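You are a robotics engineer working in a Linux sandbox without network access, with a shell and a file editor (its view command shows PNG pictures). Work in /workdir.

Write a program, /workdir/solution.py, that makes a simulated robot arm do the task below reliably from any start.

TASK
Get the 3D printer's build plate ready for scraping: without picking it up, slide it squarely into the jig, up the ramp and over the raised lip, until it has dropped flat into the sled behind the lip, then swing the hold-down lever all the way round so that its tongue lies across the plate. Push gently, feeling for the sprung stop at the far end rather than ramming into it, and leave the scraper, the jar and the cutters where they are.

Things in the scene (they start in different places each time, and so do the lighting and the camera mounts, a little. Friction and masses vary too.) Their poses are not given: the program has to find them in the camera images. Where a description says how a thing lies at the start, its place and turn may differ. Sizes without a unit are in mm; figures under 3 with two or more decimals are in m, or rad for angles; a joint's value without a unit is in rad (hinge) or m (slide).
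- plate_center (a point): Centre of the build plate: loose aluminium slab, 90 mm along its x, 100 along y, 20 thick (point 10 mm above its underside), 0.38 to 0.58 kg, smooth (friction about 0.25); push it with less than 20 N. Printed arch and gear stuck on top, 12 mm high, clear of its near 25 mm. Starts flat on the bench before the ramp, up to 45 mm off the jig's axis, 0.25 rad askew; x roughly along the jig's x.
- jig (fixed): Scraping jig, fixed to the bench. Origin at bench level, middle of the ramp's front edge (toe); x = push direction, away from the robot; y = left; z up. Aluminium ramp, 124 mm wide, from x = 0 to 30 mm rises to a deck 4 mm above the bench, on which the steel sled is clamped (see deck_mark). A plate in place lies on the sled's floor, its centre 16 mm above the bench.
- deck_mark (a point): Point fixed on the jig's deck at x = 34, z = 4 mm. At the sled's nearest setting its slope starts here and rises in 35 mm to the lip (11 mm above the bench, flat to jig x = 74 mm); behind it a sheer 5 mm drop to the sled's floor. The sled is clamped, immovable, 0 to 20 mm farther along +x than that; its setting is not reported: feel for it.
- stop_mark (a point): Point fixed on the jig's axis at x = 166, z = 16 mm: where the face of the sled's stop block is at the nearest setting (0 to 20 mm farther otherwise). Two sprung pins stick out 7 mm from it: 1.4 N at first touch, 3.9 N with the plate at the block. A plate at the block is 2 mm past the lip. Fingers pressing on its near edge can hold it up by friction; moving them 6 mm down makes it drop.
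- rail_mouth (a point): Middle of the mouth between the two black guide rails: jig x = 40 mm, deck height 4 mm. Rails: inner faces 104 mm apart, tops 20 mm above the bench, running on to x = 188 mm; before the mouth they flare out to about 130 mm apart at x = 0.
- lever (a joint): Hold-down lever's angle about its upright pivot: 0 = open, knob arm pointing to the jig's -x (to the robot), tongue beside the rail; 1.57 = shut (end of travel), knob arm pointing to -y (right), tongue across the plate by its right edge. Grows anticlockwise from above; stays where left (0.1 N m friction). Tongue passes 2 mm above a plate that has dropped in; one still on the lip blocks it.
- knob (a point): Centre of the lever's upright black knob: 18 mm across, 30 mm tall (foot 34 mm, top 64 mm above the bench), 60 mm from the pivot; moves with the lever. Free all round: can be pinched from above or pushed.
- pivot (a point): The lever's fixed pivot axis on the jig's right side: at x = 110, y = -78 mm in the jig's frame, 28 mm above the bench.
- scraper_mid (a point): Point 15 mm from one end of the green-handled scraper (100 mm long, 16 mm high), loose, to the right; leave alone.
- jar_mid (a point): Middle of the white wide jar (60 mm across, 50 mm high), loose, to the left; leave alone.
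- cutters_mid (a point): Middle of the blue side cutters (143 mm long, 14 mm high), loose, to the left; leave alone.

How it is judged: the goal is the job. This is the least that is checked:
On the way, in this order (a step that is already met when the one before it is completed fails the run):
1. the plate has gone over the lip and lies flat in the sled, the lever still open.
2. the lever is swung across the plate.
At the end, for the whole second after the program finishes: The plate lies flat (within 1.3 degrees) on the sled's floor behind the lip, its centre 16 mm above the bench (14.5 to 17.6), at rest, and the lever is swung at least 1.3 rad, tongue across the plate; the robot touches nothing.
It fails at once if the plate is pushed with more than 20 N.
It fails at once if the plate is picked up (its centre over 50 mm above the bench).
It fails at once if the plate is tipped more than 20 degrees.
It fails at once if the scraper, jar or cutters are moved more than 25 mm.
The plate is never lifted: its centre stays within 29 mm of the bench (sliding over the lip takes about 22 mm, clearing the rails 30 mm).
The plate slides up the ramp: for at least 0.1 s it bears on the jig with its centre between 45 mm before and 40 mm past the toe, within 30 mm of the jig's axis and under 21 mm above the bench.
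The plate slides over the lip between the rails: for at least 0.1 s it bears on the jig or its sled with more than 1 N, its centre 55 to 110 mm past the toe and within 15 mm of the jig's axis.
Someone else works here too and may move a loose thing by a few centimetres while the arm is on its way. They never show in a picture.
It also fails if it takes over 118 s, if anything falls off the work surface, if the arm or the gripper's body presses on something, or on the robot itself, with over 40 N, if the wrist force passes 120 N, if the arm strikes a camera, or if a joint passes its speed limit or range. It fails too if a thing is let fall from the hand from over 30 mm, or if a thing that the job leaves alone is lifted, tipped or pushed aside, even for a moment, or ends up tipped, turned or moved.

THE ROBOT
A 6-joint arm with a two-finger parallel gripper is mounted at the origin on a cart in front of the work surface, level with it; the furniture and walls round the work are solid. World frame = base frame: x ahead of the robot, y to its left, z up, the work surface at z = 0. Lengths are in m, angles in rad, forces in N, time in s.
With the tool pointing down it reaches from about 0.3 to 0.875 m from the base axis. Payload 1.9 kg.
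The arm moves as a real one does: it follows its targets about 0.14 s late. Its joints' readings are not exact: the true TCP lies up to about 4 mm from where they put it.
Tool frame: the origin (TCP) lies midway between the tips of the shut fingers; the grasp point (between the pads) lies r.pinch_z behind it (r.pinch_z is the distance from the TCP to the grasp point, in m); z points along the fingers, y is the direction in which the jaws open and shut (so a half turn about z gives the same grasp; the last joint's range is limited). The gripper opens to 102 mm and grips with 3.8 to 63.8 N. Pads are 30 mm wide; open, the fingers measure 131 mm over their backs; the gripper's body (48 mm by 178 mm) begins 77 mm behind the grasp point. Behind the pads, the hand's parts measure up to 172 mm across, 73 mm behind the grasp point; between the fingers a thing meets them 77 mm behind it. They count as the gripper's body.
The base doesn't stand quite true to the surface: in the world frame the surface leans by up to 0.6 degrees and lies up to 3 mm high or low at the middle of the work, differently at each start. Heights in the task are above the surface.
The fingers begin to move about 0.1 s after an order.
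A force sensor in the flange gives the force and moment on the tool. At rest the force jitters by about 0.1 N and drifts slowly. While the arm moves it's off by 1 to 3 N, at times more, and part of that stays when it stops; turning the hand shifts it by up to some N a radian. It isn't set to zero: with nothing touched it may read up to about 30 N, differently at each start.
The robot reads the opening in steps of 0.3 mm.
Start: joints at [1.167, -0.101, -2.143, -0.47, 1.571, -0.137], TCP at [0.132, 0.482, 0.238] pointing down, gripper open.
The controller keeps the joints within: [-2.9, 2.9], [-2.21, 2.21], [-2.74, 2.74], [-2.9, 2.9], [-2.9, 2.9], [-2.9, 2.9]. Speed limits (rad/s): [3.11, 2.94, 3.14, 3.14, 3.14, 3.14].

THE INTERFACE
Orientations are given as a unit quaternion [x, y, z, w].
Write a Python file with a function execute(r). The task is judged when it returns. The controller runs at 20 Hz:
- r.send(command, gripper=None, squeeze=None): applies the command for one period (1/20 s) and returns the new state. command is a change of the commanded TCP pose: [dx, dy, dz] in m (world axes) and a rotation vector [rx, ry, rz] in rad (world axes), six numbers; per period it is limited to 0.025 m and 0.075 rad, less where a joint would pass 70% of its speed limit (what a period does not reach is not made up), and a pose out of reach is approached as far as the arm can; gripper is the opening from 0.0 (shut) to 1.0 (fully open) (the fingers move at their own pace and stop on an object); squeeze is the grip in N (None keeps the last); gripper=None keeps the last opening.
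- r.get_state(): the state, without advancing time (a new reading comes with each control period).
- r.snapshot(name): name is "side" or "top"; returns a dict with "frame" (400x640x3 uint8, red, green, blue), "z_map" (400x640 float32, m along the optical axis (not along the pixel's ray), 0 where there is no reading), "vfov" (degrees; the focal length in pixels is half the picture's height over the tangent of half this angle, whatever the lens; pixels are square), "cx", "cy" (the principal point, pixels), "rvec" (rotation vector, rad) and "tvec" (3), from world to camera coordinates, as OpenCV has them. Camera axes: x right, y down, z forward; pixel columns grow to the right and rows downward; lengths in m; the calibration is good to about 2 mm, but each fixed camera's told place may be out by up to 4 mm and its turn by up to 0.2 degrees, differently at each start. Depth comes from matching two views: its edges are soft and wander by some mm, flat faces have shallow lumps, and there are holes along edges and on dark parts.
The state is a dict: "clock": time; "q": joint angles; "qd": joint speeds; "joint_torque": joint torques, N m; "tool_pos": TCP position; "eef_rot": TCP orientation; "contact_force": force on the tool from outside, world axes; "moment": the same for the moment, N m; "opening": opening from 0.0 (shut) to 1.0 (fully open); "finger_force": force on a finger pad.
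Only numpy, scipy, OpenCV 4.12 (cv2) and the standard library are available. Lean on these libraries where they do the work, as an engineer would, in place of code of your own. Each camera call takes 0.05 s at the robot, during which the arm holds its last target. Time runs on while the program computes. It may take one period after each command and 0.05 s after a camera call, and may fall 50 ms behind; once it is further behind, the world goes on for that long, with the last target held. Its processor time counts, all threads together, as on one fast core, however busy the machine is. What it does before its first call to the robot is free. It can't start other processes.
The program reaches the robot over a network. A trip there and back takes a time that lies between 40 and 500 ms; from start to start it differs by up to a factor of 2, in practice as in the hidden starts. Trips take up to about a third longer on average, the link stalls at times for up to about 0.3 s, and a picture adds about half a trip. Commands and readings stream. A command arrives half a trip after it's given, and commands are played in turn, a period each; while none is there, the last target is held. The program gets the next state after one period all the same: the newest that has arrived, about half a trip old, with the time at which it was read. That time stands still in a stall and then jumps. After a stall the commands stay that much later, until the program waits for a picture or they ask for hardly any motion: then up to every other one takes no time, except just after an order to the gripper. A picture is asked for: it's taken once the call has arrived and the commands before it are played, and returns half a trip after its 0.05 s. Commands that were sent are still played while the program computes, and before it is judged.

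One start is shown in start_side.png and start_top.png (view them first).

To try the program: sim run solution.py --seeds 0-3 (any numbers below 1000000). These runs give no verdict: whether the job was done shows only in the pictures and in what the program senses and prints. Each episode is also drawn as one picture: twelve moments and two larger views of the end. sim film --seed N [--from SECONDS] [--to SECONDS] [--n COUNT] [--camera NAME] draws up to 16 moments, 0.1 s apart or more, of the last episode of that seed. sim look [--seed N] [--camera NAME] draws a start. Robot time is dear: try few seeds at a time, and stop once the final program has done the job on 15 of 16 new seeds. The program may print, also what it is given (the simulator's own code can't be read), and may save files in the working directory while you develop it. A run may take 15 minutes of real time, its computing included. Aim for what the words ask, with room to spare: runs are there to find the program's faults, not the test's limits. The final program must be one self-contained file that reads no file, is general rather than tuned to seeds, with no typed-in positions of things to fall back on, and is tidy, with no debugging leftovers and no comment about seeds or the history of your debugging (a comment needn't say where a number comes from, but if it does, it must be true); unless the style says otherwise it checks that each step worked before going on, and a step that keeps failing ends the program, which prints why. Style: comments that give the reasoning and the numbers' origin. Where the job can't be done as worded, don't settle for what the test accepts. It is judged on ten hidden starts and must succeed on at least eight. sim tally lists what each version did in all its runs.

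View /workdir/start_side.png

View /workdir/start_top.png

```bash
cd /workdir; ls -la; sim --help; sim run --help; sim look --help; sim film --help; nproc; python3 -c "import matplotlib; print(matplotlib.__version__)"
```

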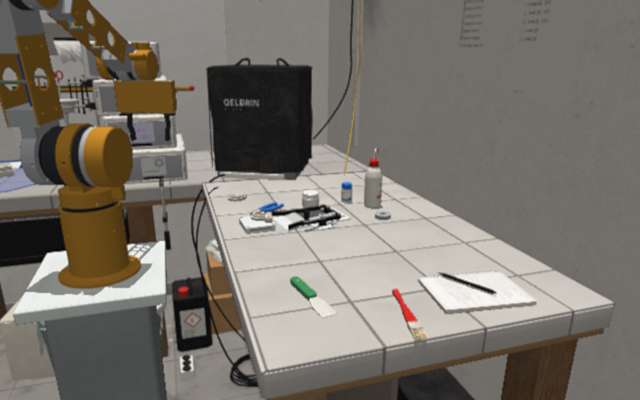

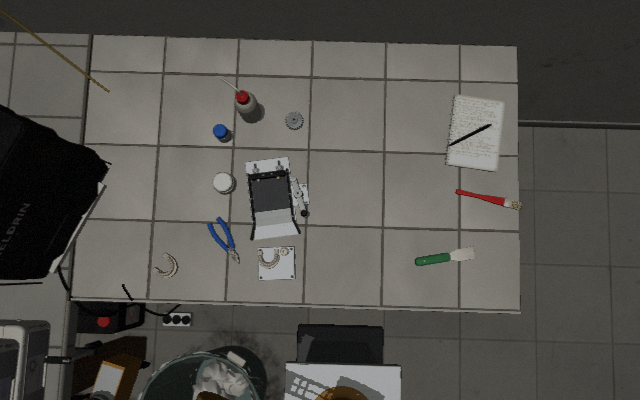

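```text
total 736
drwxr-xr-x  3 agent agent   4096 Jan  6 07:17 .
drwxr-xr-x 23 root  root    4096 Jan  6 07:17 ..
drwxr-xr-x  2 agent agent   4096 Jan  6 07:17 pics
-rw-r--r--  1 agent agent 346195 Jan  1  1970 start_side.png
-rw-r--r--  1 agent agent 390687 Jan  1  1970 start_top.png
usage: sim [-h] {run,look,film,tally} ...

positional arguments:
  {run,look,film,tally}

options:
  -h, --help            show this help message and exit
usage: sim run [-h] [--seeds SEEDS] [--film] program

positional arguments:
  program

options:
  -h, --help     show this help message and exit
  --seeds SEEDS
  --film
usage: sim look [-h] [--seed SEED] [--camera CAMERA]

options:
  -h, --help       show this help message and exit
  --seed SEED
  --camera CAMERA
usage: sim film [-h] [--seed SEED] [--from START] [--to STOP] [--n N]
                [--camera CAMERA]

options:
  -h, --help       show this help message and exit
  --seed SEED
  --from START
  --to STOP
  --n N
  --camera CAMERA
4
Traceback (most recent call last):
  File "<string>", line 1, in <module>
    import matplotlib; print(matplotlib.__version__)
    ^^^^^^^^^^^^^^^^^
ModuleNotFoundError: No module named 'matplotlib'
```

```bash
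cd /workdir; mkdir -p data; cat > cap.py <<'E'
import numpy as np, pickle, time, os
def execute(r):
    s=r.get_state(); print(s, r.pinch_z, [a for a in dir(r) if not a.startswith('_')])
    out={'s':s}
    out['top']=[r.snapshot('top') for i in range(3)]
    out['side']=[r.snapshot('side') for i in range(2)]
    print(r.get_state()['clock'])
    n=len(os.listdir('data'))
    pickle.dump(out,open('data/c%d_%d.pkl'%(n,os.getpid()),'wb'))
    for k in('top','side'):
        print({a:b for a,b in out[k][0].items() if a not in('frame','z_map')})
E
sim run cap.py --seeds 0-5; ls data pics
```

```text
seed 0: ran (3.23 s)
  peaks (forces smoothed over 0.04 s; joint_speed as a share of its limit): {'wrist_N': 0.02, 'joint_speed': 0.0}
  printed:
    {'clock': 0.0, 'q': array([ 1.16697837, -0.10129581, -2.14337215, -0.46978973,  1.57080026,
           -0.13705645]), 'qd': array([ 0.0005656 , -0.00040738, -0.00140083, -0.00061181, -0.00086654,
           -0.0001381 ]), 'joint_torque': array([ 8.87538620e-03, -1.87513047e+01,  1.92436759e+01, -4.49850362e+00,
           -3.24178423e-03,  4.53003674e-03]), 'tool_pos': array([0.13162913, 0.48187164, 0.23791545]), 'eef_rot': array([ 7.94861048e-01,  6.06791035e-01, -6.49471971e-04,  3.65268116e-04]), 'contact_force': array([  6.32602035,  11.76093709, -19.67420103]), 'moment': array([ 0.30473682, -0.38102775, -0.12885137]), 'finger_force': 0.0, 'opening': 0.9993919183993724} 0.0115 ['Unreachable', 'get_state', 'pinch_z', 'send', 'snapshot']
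    1.7833
    {'vfov': 41.49210976712562, 'cx': 333.27562055787763, 'cy': 203.576765684528, 'rvec': array([ 2.16937748, -2.16095539,  0.11051819]), 'tvec': array([0.06224286, 0.58021209, 1.41305979])}
    {'vfov': 46.741645467860295, 'cx': 317.37979178798815, 'cy': 208.8271440880711, 'rvec': array([ 1.86147961, -0.33259095,  0.20897047]), 'tvec': array([-0.51529346,  0.14337888,  1.12430355])}
seed 1: ran (2.73 s)
  peaks (forces smoothed over 0.04 s; joint_speed as a share of its limit): {'wrist_N': 0.02, 'joint_speed': 0.0}
  printed:
    {'clock': 0.0, 'q': array([ 1.16700877, -0.10088986, -2.14262644, -0.46980863,  1.57080964,
           -0.13698698]), 'qd': array([-0.00025059,  0.00025784, -0.00109627,  0.00095448,  0.00146063,
            0.00114665]), 'joint_torque': array([-1.37743637e-01, -1.55893417e+01,  2.11596653e+01, -4.50854483e+00,
            3.56776228e-03,  1.03787046e-02]), 'tool_pos': array([0.13172454, 0.48213895, 0.23811441]), 'eef_rot': array([ 7.94872999e-01,  6.06775573e-01, -4.95698281e-04,  2.72892044e-04]), 'contact_force': array([  1.64153089, -11.49558067,  -5.08090889]), 'moment': array([-0.1226196 ,  0.04234238, -0.12158161]), 'finger_force': 0.0, 'opening': 0.9993919183993724} 0.0115 ['Unreachable', 'get_state', 'pinch_z', 'send', 'snapshot']
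    1.3417
    {'vfov': 41.49210976712562, 'cx': 333.27562055787763, 'cy': 203.576765684528, 'rvec': array([ 2.16580137, -2.20744554,  0.08941324]), 'tvec': array([0.05536038, 0.54830083, 1.42537961])}
    {'vfov': 46.741645467860295, 'cx': 317.37979178798815, 'cy': 208.8271440880711, 'rvec': array([ 1.90525325, -0.32275559,  0.19947477]), 'tvec': array([-0.5212802 ,  0.12519093,  1.13198153])}
seed 2: ran (3.68 s)
  peaks (forces smoothed over 0.04 s; joint_speed as a share of its limit): {'wrist_N': 0.03, 'joint_speed': 0.0}
  printed:
    {'clock': 0.0, 'q': array([ 1.1670388 , -0.10088281, -2.1433911 , -0.46979519,  1.57077888,
           -0.13696589]), 'qd': array([-0.00059422, -0.00065489,  0.00028851,  0.00116442,  0.00097433,
           -0.00130193]), 'joint_torque': array([ 4.44400837e-02, -1.58815672e+01,  1.92225865e+01, -4.49431934e+00,
           -8.59193880e-04, -8.06173942e-03]), 'tool_pos': array([0.13159426, 0.48185306, 0.23770218]), 'eef_rot': array([ 7.94870041e-01,  6.06778954e-01, -8.29761979e-04,  4.79658514e-04]), 'contact_force': array([ -0.47653554,  -4.1474146 , -16.95932414]), 'moment': array([ 0.12661888,  0.24020036, -0.06101788]), 'finger_force': 0.0, 'opening': 0.9993919183993724} 0.0115 ['Unreachable', 'get_state', 'pinch_z', 'send', 'snapshot']
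    2.2167
    {'vfov': 41.49210976712562, 'cx': 333.27562055787763, 'cy': 203.576765684528, 'rvec': array([ 2.13074235, -2.19483861,  0.10073953]), 'tvec': array([0.06854075, 0.56150848, 1.43563527])}
    {'vfov': 46.741645467860295, 'cx': 317.37979178798815, 'cy': 208.8271440880711, 'rvec': array([ 1.86046584, -0.31673077,  0.20433123]), 'tvec': array([-0.52404469,  0.15618394,  1.12868153])}
seed 3: ran (3.23 s)
  peaks (forces smoothed over 0.04 s; joint_speed as a share of its limit): {'wrist_N': 0.02, 'joint_speed': 0.0}
  printed:
    {'clock': 0.0, 'q': array([ 1.16701002, -0.10088727, -2.14263459, -0.46979416,  1.57083915,
           -0.13700085]), 'qd': array([-0.00054666,  0.00074931,  0.00073416,  0.00066255, -0.00012207,
           -0.00065898]), 'joint_torque': array([ 1.72876369e-01, -1.58912209e+01,  2.10601279e+01, -4.48555231e+00,
            1.46435821e-02, -1.53682029e-03]), 'tool_pos': array([0.13171471, 0.48213556, 0.23810574]), 'eef_rot': array([ 7.94868410e-01,  6.06781572e-01, -5.13938989e-04,  2.66257052e-04]), 'contact_force': array([5.63743089, 0.17592145, 0.91435316]), 'moment': array([ 0.00193377, -0.07464569, -0.03502344]), 'finger_force': 0.0, 'opening': 0.9993919183993724} 0.0115 ['Unreachable', 'get_state', 'pinch_z', 'send', 'snapshot']
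    1.825
    {'vfov': 41.49210976712562, 'cx': 333.27562055787763, 'cy': 203.576765684528, 'rvec': array([ 2.15295862, -2.1808352 ,  0.10099619]), 'tvec': array([0.06006347, 0.55946753, 1.43012179])}
    {'vfov': 46.741645467860295, 'cx': 317.37979178798815, 'cy': 208.8271440880711, 'rvec': array([ 1.887435  , -0.28313054,  0.2534149 ]), 'tvec': array([-0.52524072,  0.10141034,  1.13016652])}
seed 4: ran (3.35 s)
  peaks (forces smoothed over 0.04 s; joint_speed as a share of its limit): {'wrist_N': 0.02, 'joint_speed': 0.0}
  printed:
    {'clock': 0.0, 'q': array([ 1.16701386, -0.10088889, -2.14261712, -0.46976717,  1.57081397,
           -0.13700243]), 'qd': array([ 8.17929463e-07,  3.62930706e-04,  1.67413054e-04, -1.16194860e-03,
           -8.14943035e-04,  2.91264618e-04]), 'joint_torque': array([-1.01319040e-01, -1.56033530e+01,  2.11530090e+01, -4.50827005e+00,
           -1.48724818e-02, -6.16156824e-03]), 'tool_pos': array([0.13171867, 0.48213428, 0.23811013]), 'eef_rot': array([ 7.94866760e-01,  6.06783729e-01, -5.11171165e-04,  2.79162258e-04]), 'contact_force': array([-14.2555108 ,  -1.37295527,  -4.20823732]), 'moment': array([ 0.00554927,  0.44745524, -0.15052221]), 'finger_force': 0.0, 'opening': 0.9993919183993724} 0.0115 ['Unreachable', 'get_state', 'pinch_z', 'send', 'snapshot']
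    1.925
    {'vfov': 41.49210976712562, 'cx': 333.27562055787763, 'cy': 203.576765684528, 'rvec': array([ 2.13897176, -2.2066219 ,  0.12019908]), 'tvec': array([0.06008285, 0.5845819 , 1.41043393])}
    {'vfov': 46.741645467860295, 'cx': 317.37979178798815, 'cy': 208.8271440880711, 'rvec': array([ 1.8886648 , -0.30469282,  0.2402044 ]), 'tvec': array([-0.53468699,  0.13732497,  1.12171929])}
seed 5: ran (3.71 s)
  peaks (forces smoothed over 0.04 s; joint_speed as a share of its limit): {'wrist_N': 0.02, 'joint_speed': 0.0}
  printed:
    {'clock': 0.0, 'q': array([ 1.16701649, -0.10129773, -2.1434042 , -0.46983599,  1.57081887,
           -0.1370353 ]), 'qd': array([ 0.00030961,  0.00129432, -0.0003021 , -0.00041762,  0.00048296,
            0.00020639]), 'joint_torque': array([ 1.08128382e-02, -1.88810293e+01,  1.92034249e+01, -4.48558596e+00,
           -1.65713513e-02,  5.20513136e-03]), 'tool_pos': array([0.13160598, 0.48187683, 0.23790914]), 'eef_rot': array([ 7.94855911e-01,  6.06797773e-01, -6.47028125e-04,  3.53220261e-04]), 'contact_force': array([  2.52585756, -13.77302219,  -2.75286342]), 'moment': array([-0.81538242, -0.264387  ,  0.56496435]), 'finger_force': 0.0, 'opening': 0.9993919183993724} 0.0115 ['Unreachable', 'get_state', 'pinch_z', 'send', 'snapshot']
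    2.2667
    {'vfov': 41.49210976712562, 'cx': 333.27562055787763, 'cy': 203.576765684528, 'rvec': array([ 2.14012297, -2.18087213,  0.11536534]), 'tvec': array([0.05952399, 0.56889119, 1.43182122])}
    {'vfov': 46.741645467860295, 'cx': 317.37979178798815, 'cy': 208.8271440880711, 'rvec': array([ 1.86660087, -0.30181317,  0.18662046]), 'tvec': array([-0.51155351,  0.13831972,  1.13770112])}
6 run
data:
c0_871.pkl
c1_867.pkl
c2_872.pkl
c3_870.pkl
c4_905.pkl
c5_908.pkl

pics:
```

```bash
cd /workdir; cat > view.py <<'E'
import numpy as np,cv2,pickle,glob
def cam(s):
    f=200/np.tan(np.radians(s['vfov'])/2); R=cv2.Rodrigues(np.array(s['rvec']))[0]
    return f,R,np.array(s['tvec'])
def cloud(s,z):
    f,R,t=cam(s); v,u=np.mgrid[:400,:640]
    P=np.stack([(u-s['cx'])/f*z,(v-s['cy'])/f*z,z],-1)
    return (P-t)@R
if __name__=='__main__':
  rows=[];rows2=[]
  for fn in sorted(glob.glob('data/c*.pkl')):
    d=pickle.load(open(fn,'rb')); s=d['top'][0]
    f,R,t=cam(s); print(-R.T@t)
    P=cloud(s,s['z_map']); 
    im=s['frame'][130:310,200:370,::-1]
    h=np.clip((P[130:310,200:370,2]+.01)/.06*255,0,255).astype('u1'); h=cv2.applyColorMap(h,cv2.COLORMAP_TURBO); h[s['z_map'][130:310,200:370]==0]=0
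    rows.append(np.vstack([cv2.resize(im,None,fx=3.6,fy=3.6,interpolation=cv2.INTER_CUBIC),cv2.resize(h,None,fx=3.6,fy=3.6,interpolation=cv2.INTER_NEAREST)]))
    s=d['side'][0]
    rows2.append(cv2.resize(s['frame'][170:260,210:390,::-1],None,fx=5,fy=5,interpolation=cv2.INTER_CUBIC))
    print(np.std(d['top'][0]['frame'].astype(float)-d['top'][1]['frame']), np.median(np.abs(d['top'][0]['z_map']-d['top'][1]['z_map'])))
  cv2.imwrite('a.png',np.hstack(rows[:3]));cv2.imwrite('b.png',np.hstack(rows[3:6]))
  cv2.imwrite('c.png',np.vstack([np.hstack(rows2[i:i+2]) for i in(0,2,4)]))
E
python3 view.py
```

View /workdir/a.png

View /workdir/b.png

View /workdir/c.png

```text
[0.44149402 0.05613295 1.46196366]
2.8229920026067044 0.004027903
[0.42739652 0.05861482 1.46668154]
2.815451198545073 0.0040028095
[0.41469023 0.04394946 1.47917556]
2.8359931343660882 0.0040934086
[0.41129384 0.03844572 1.48674058]
2.8265929823619387 0.0041451454
[0.43974849 0.05640531 1.46222759]
2.825857714065405 0.0040739775
[0.40524086 0.04159459 1.48705819]
2.882860838092887 0.0042907596
```

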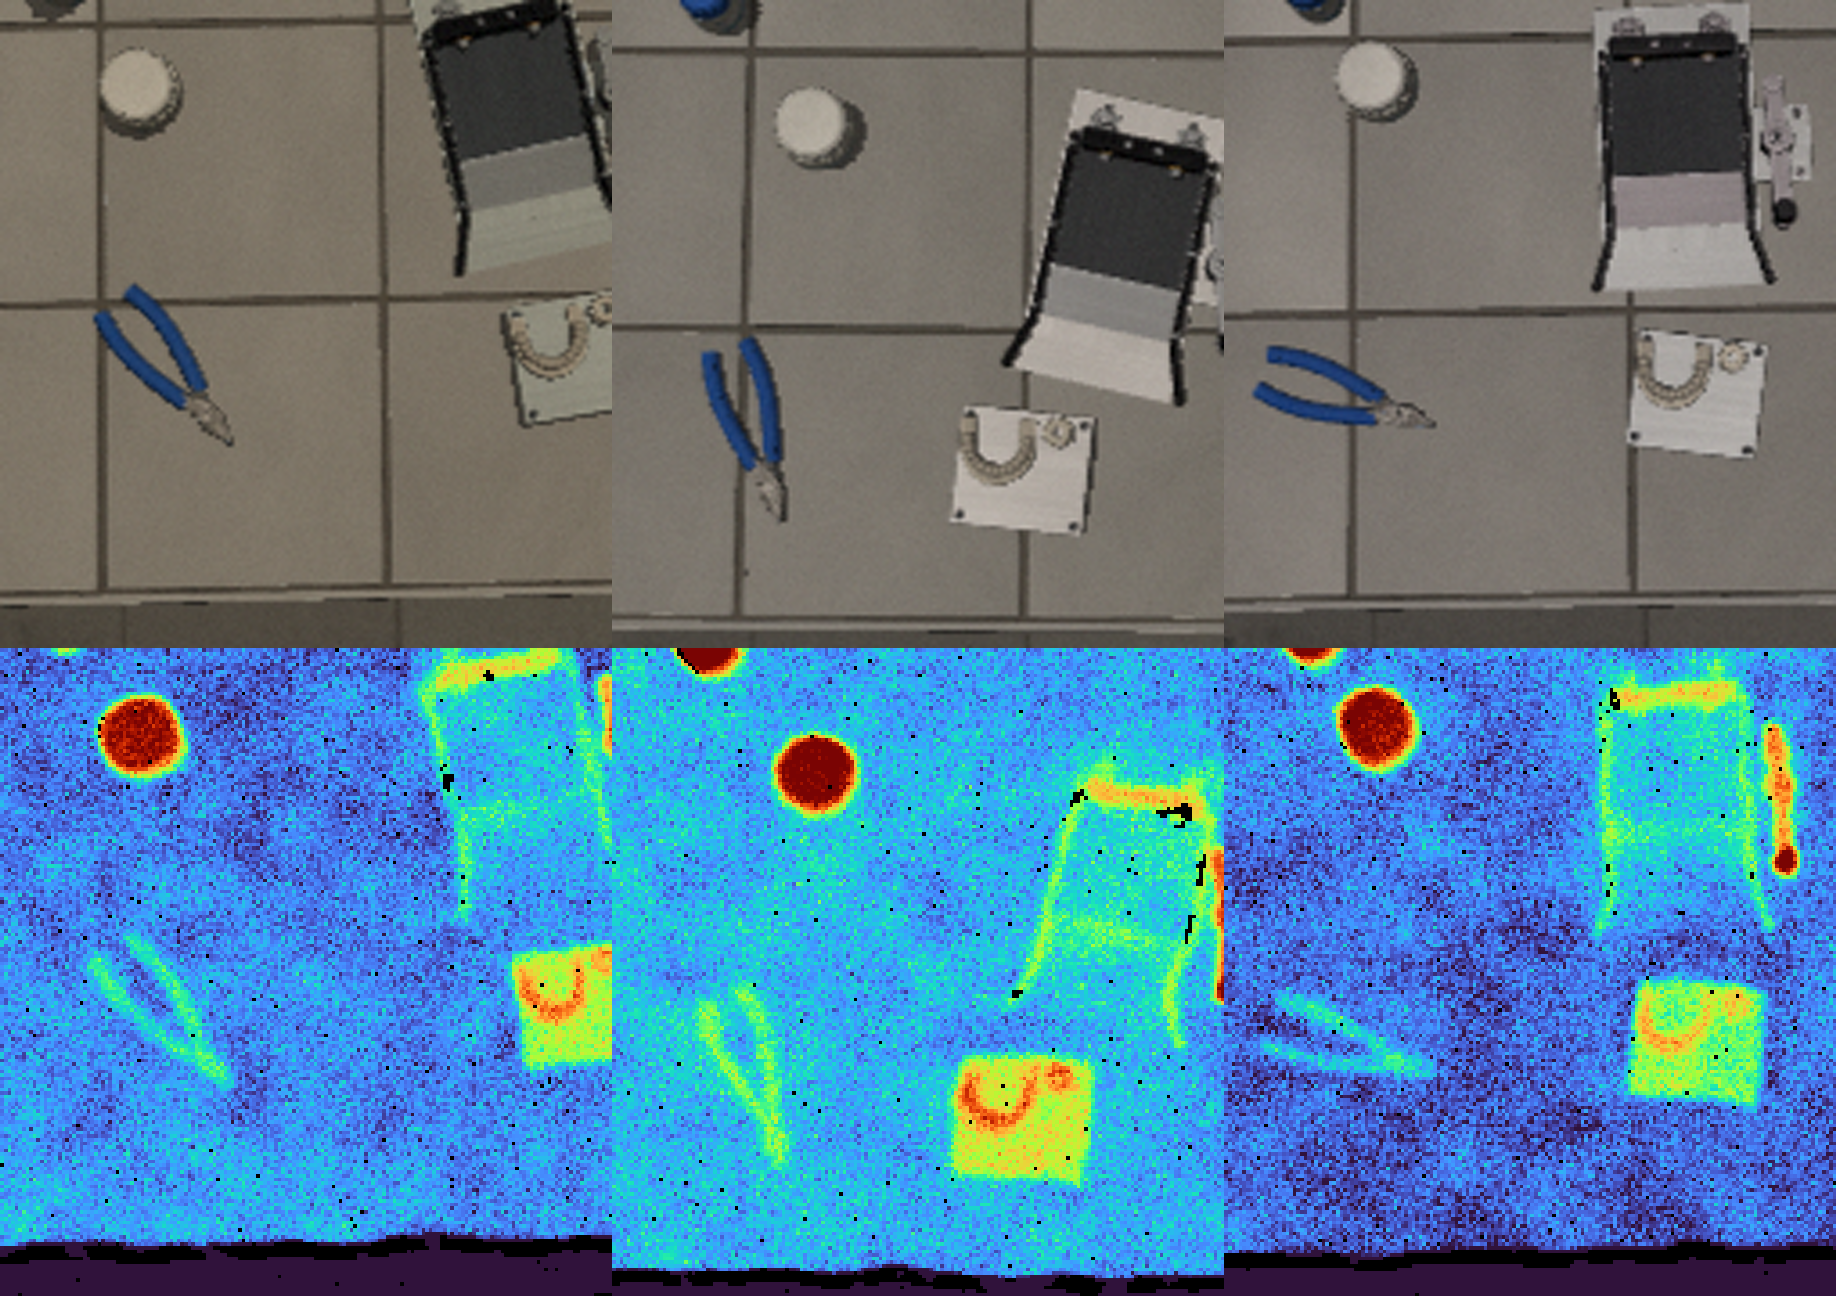

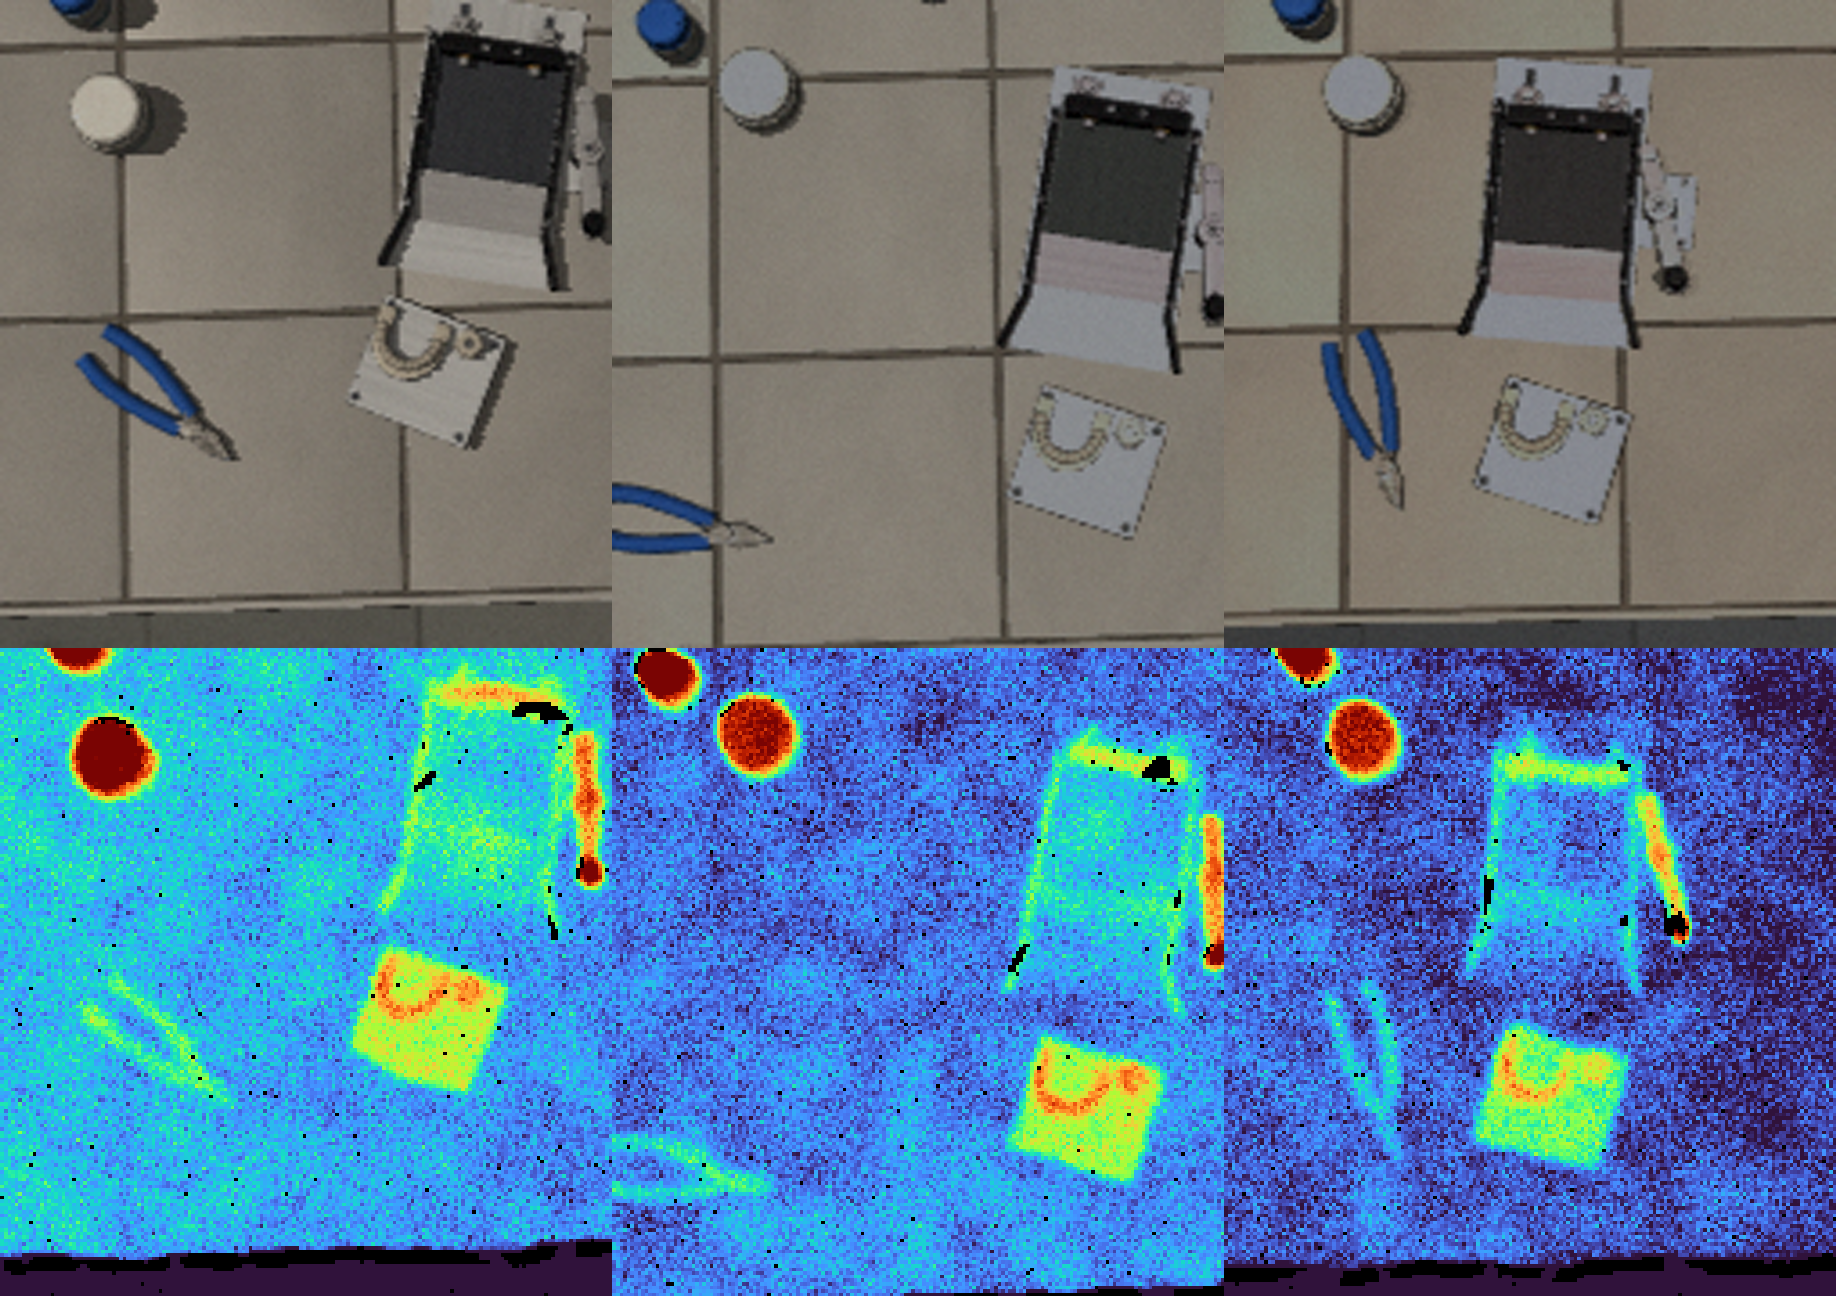

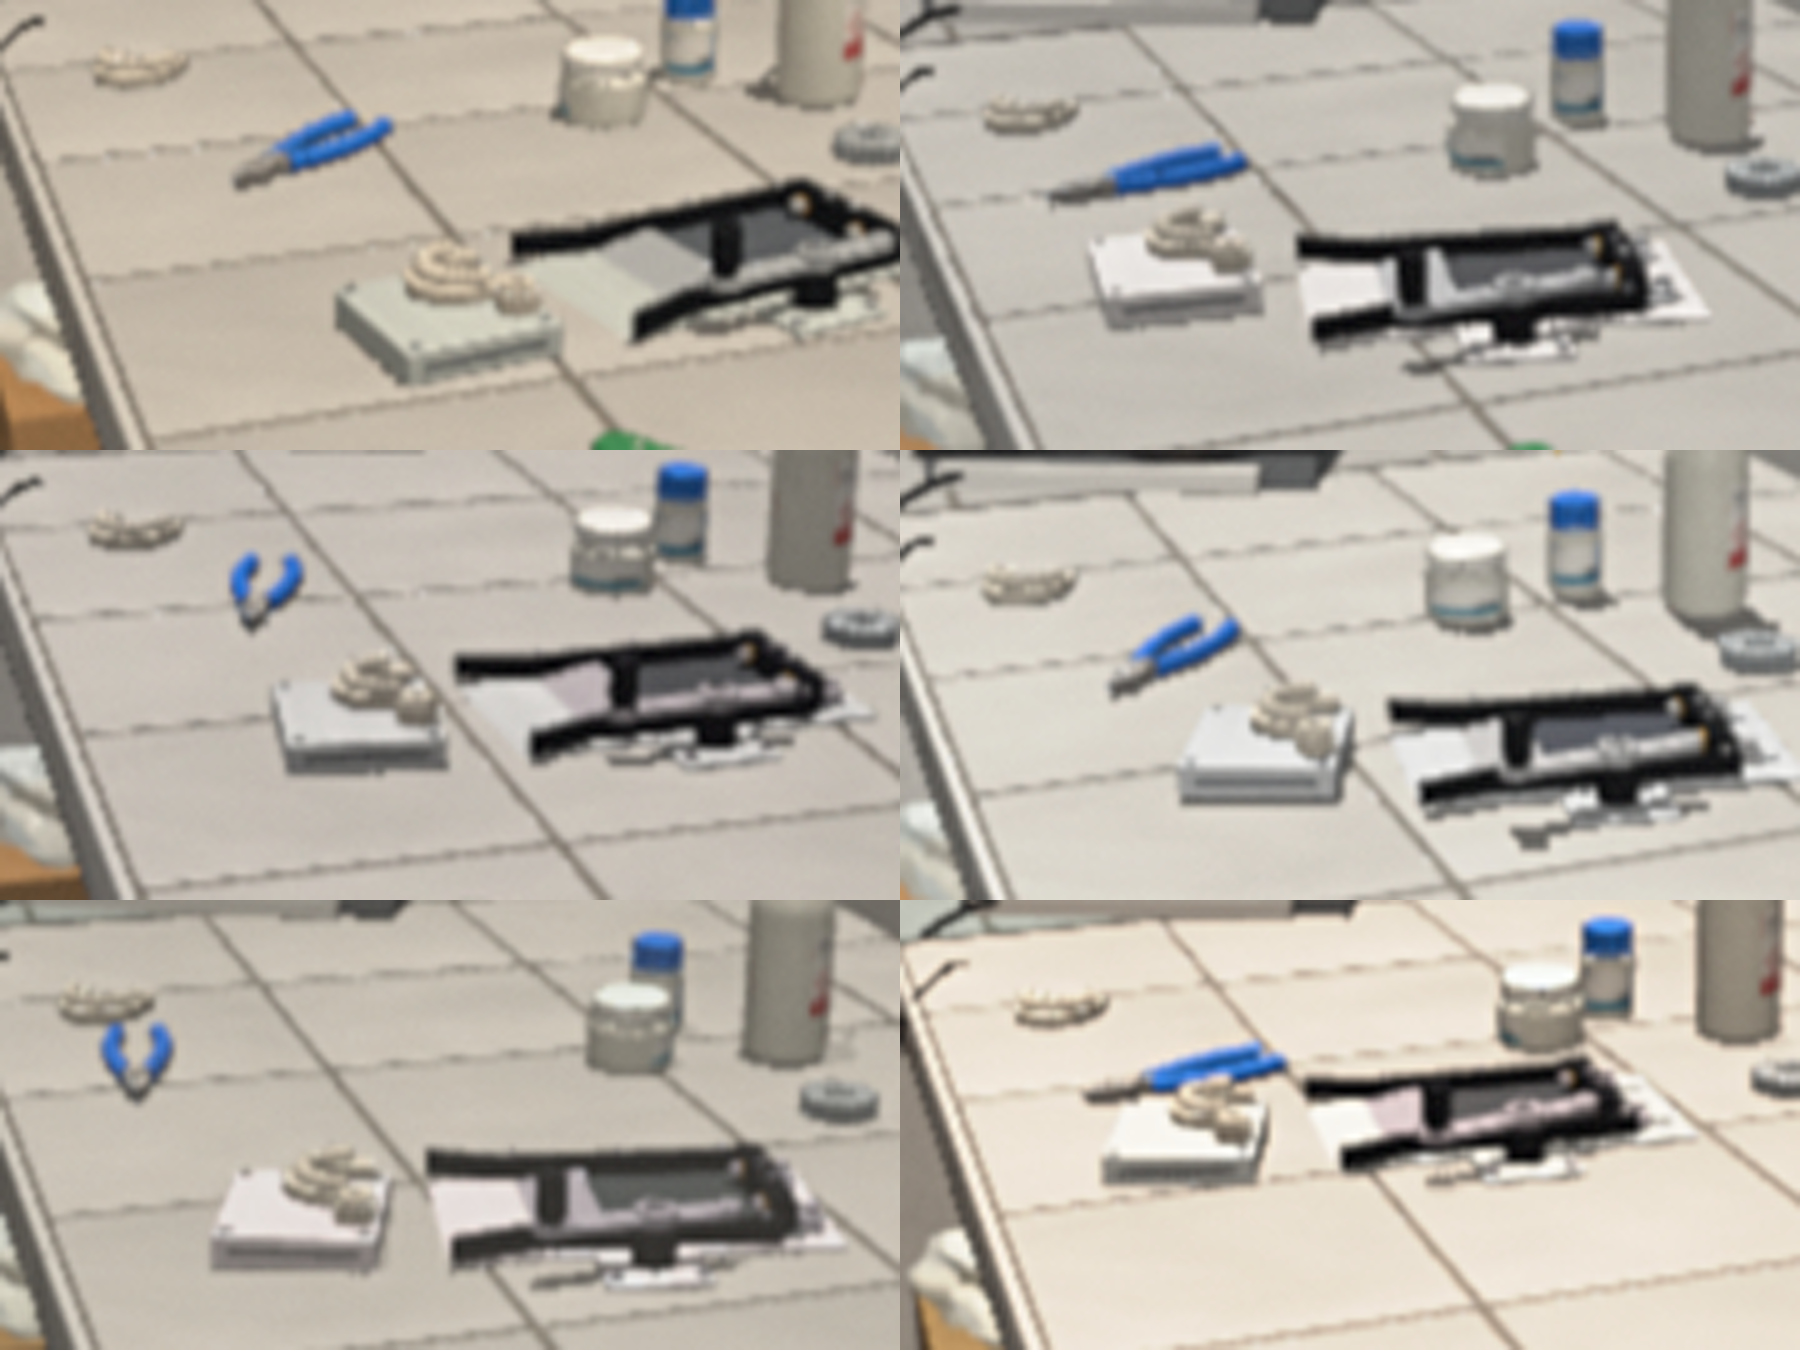

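```bash
cd /workdir; for i in $(seq 10 33); do sim look --seed $i --camera top; done | tail -3; ls pics | head -40
```

```text
picture: /workdir/pics/look_22.png
picture: /workdir/pics/look_23.png
picture: /workdir/pics/look_24.png
look_1.png
look_10.png
look_11.png
look_12.png
look_13.png
look_14.png
look_15.png
look_16.png
look_17.png
look_18.png
look_19.png
look_2.png
look_20.png
look_21.png
look_22.png
look_23.png
look_24.png
look_3.png
look_4.png
look_5.png
look_6.png
look_7.png
look_8.png
look_9.png
```

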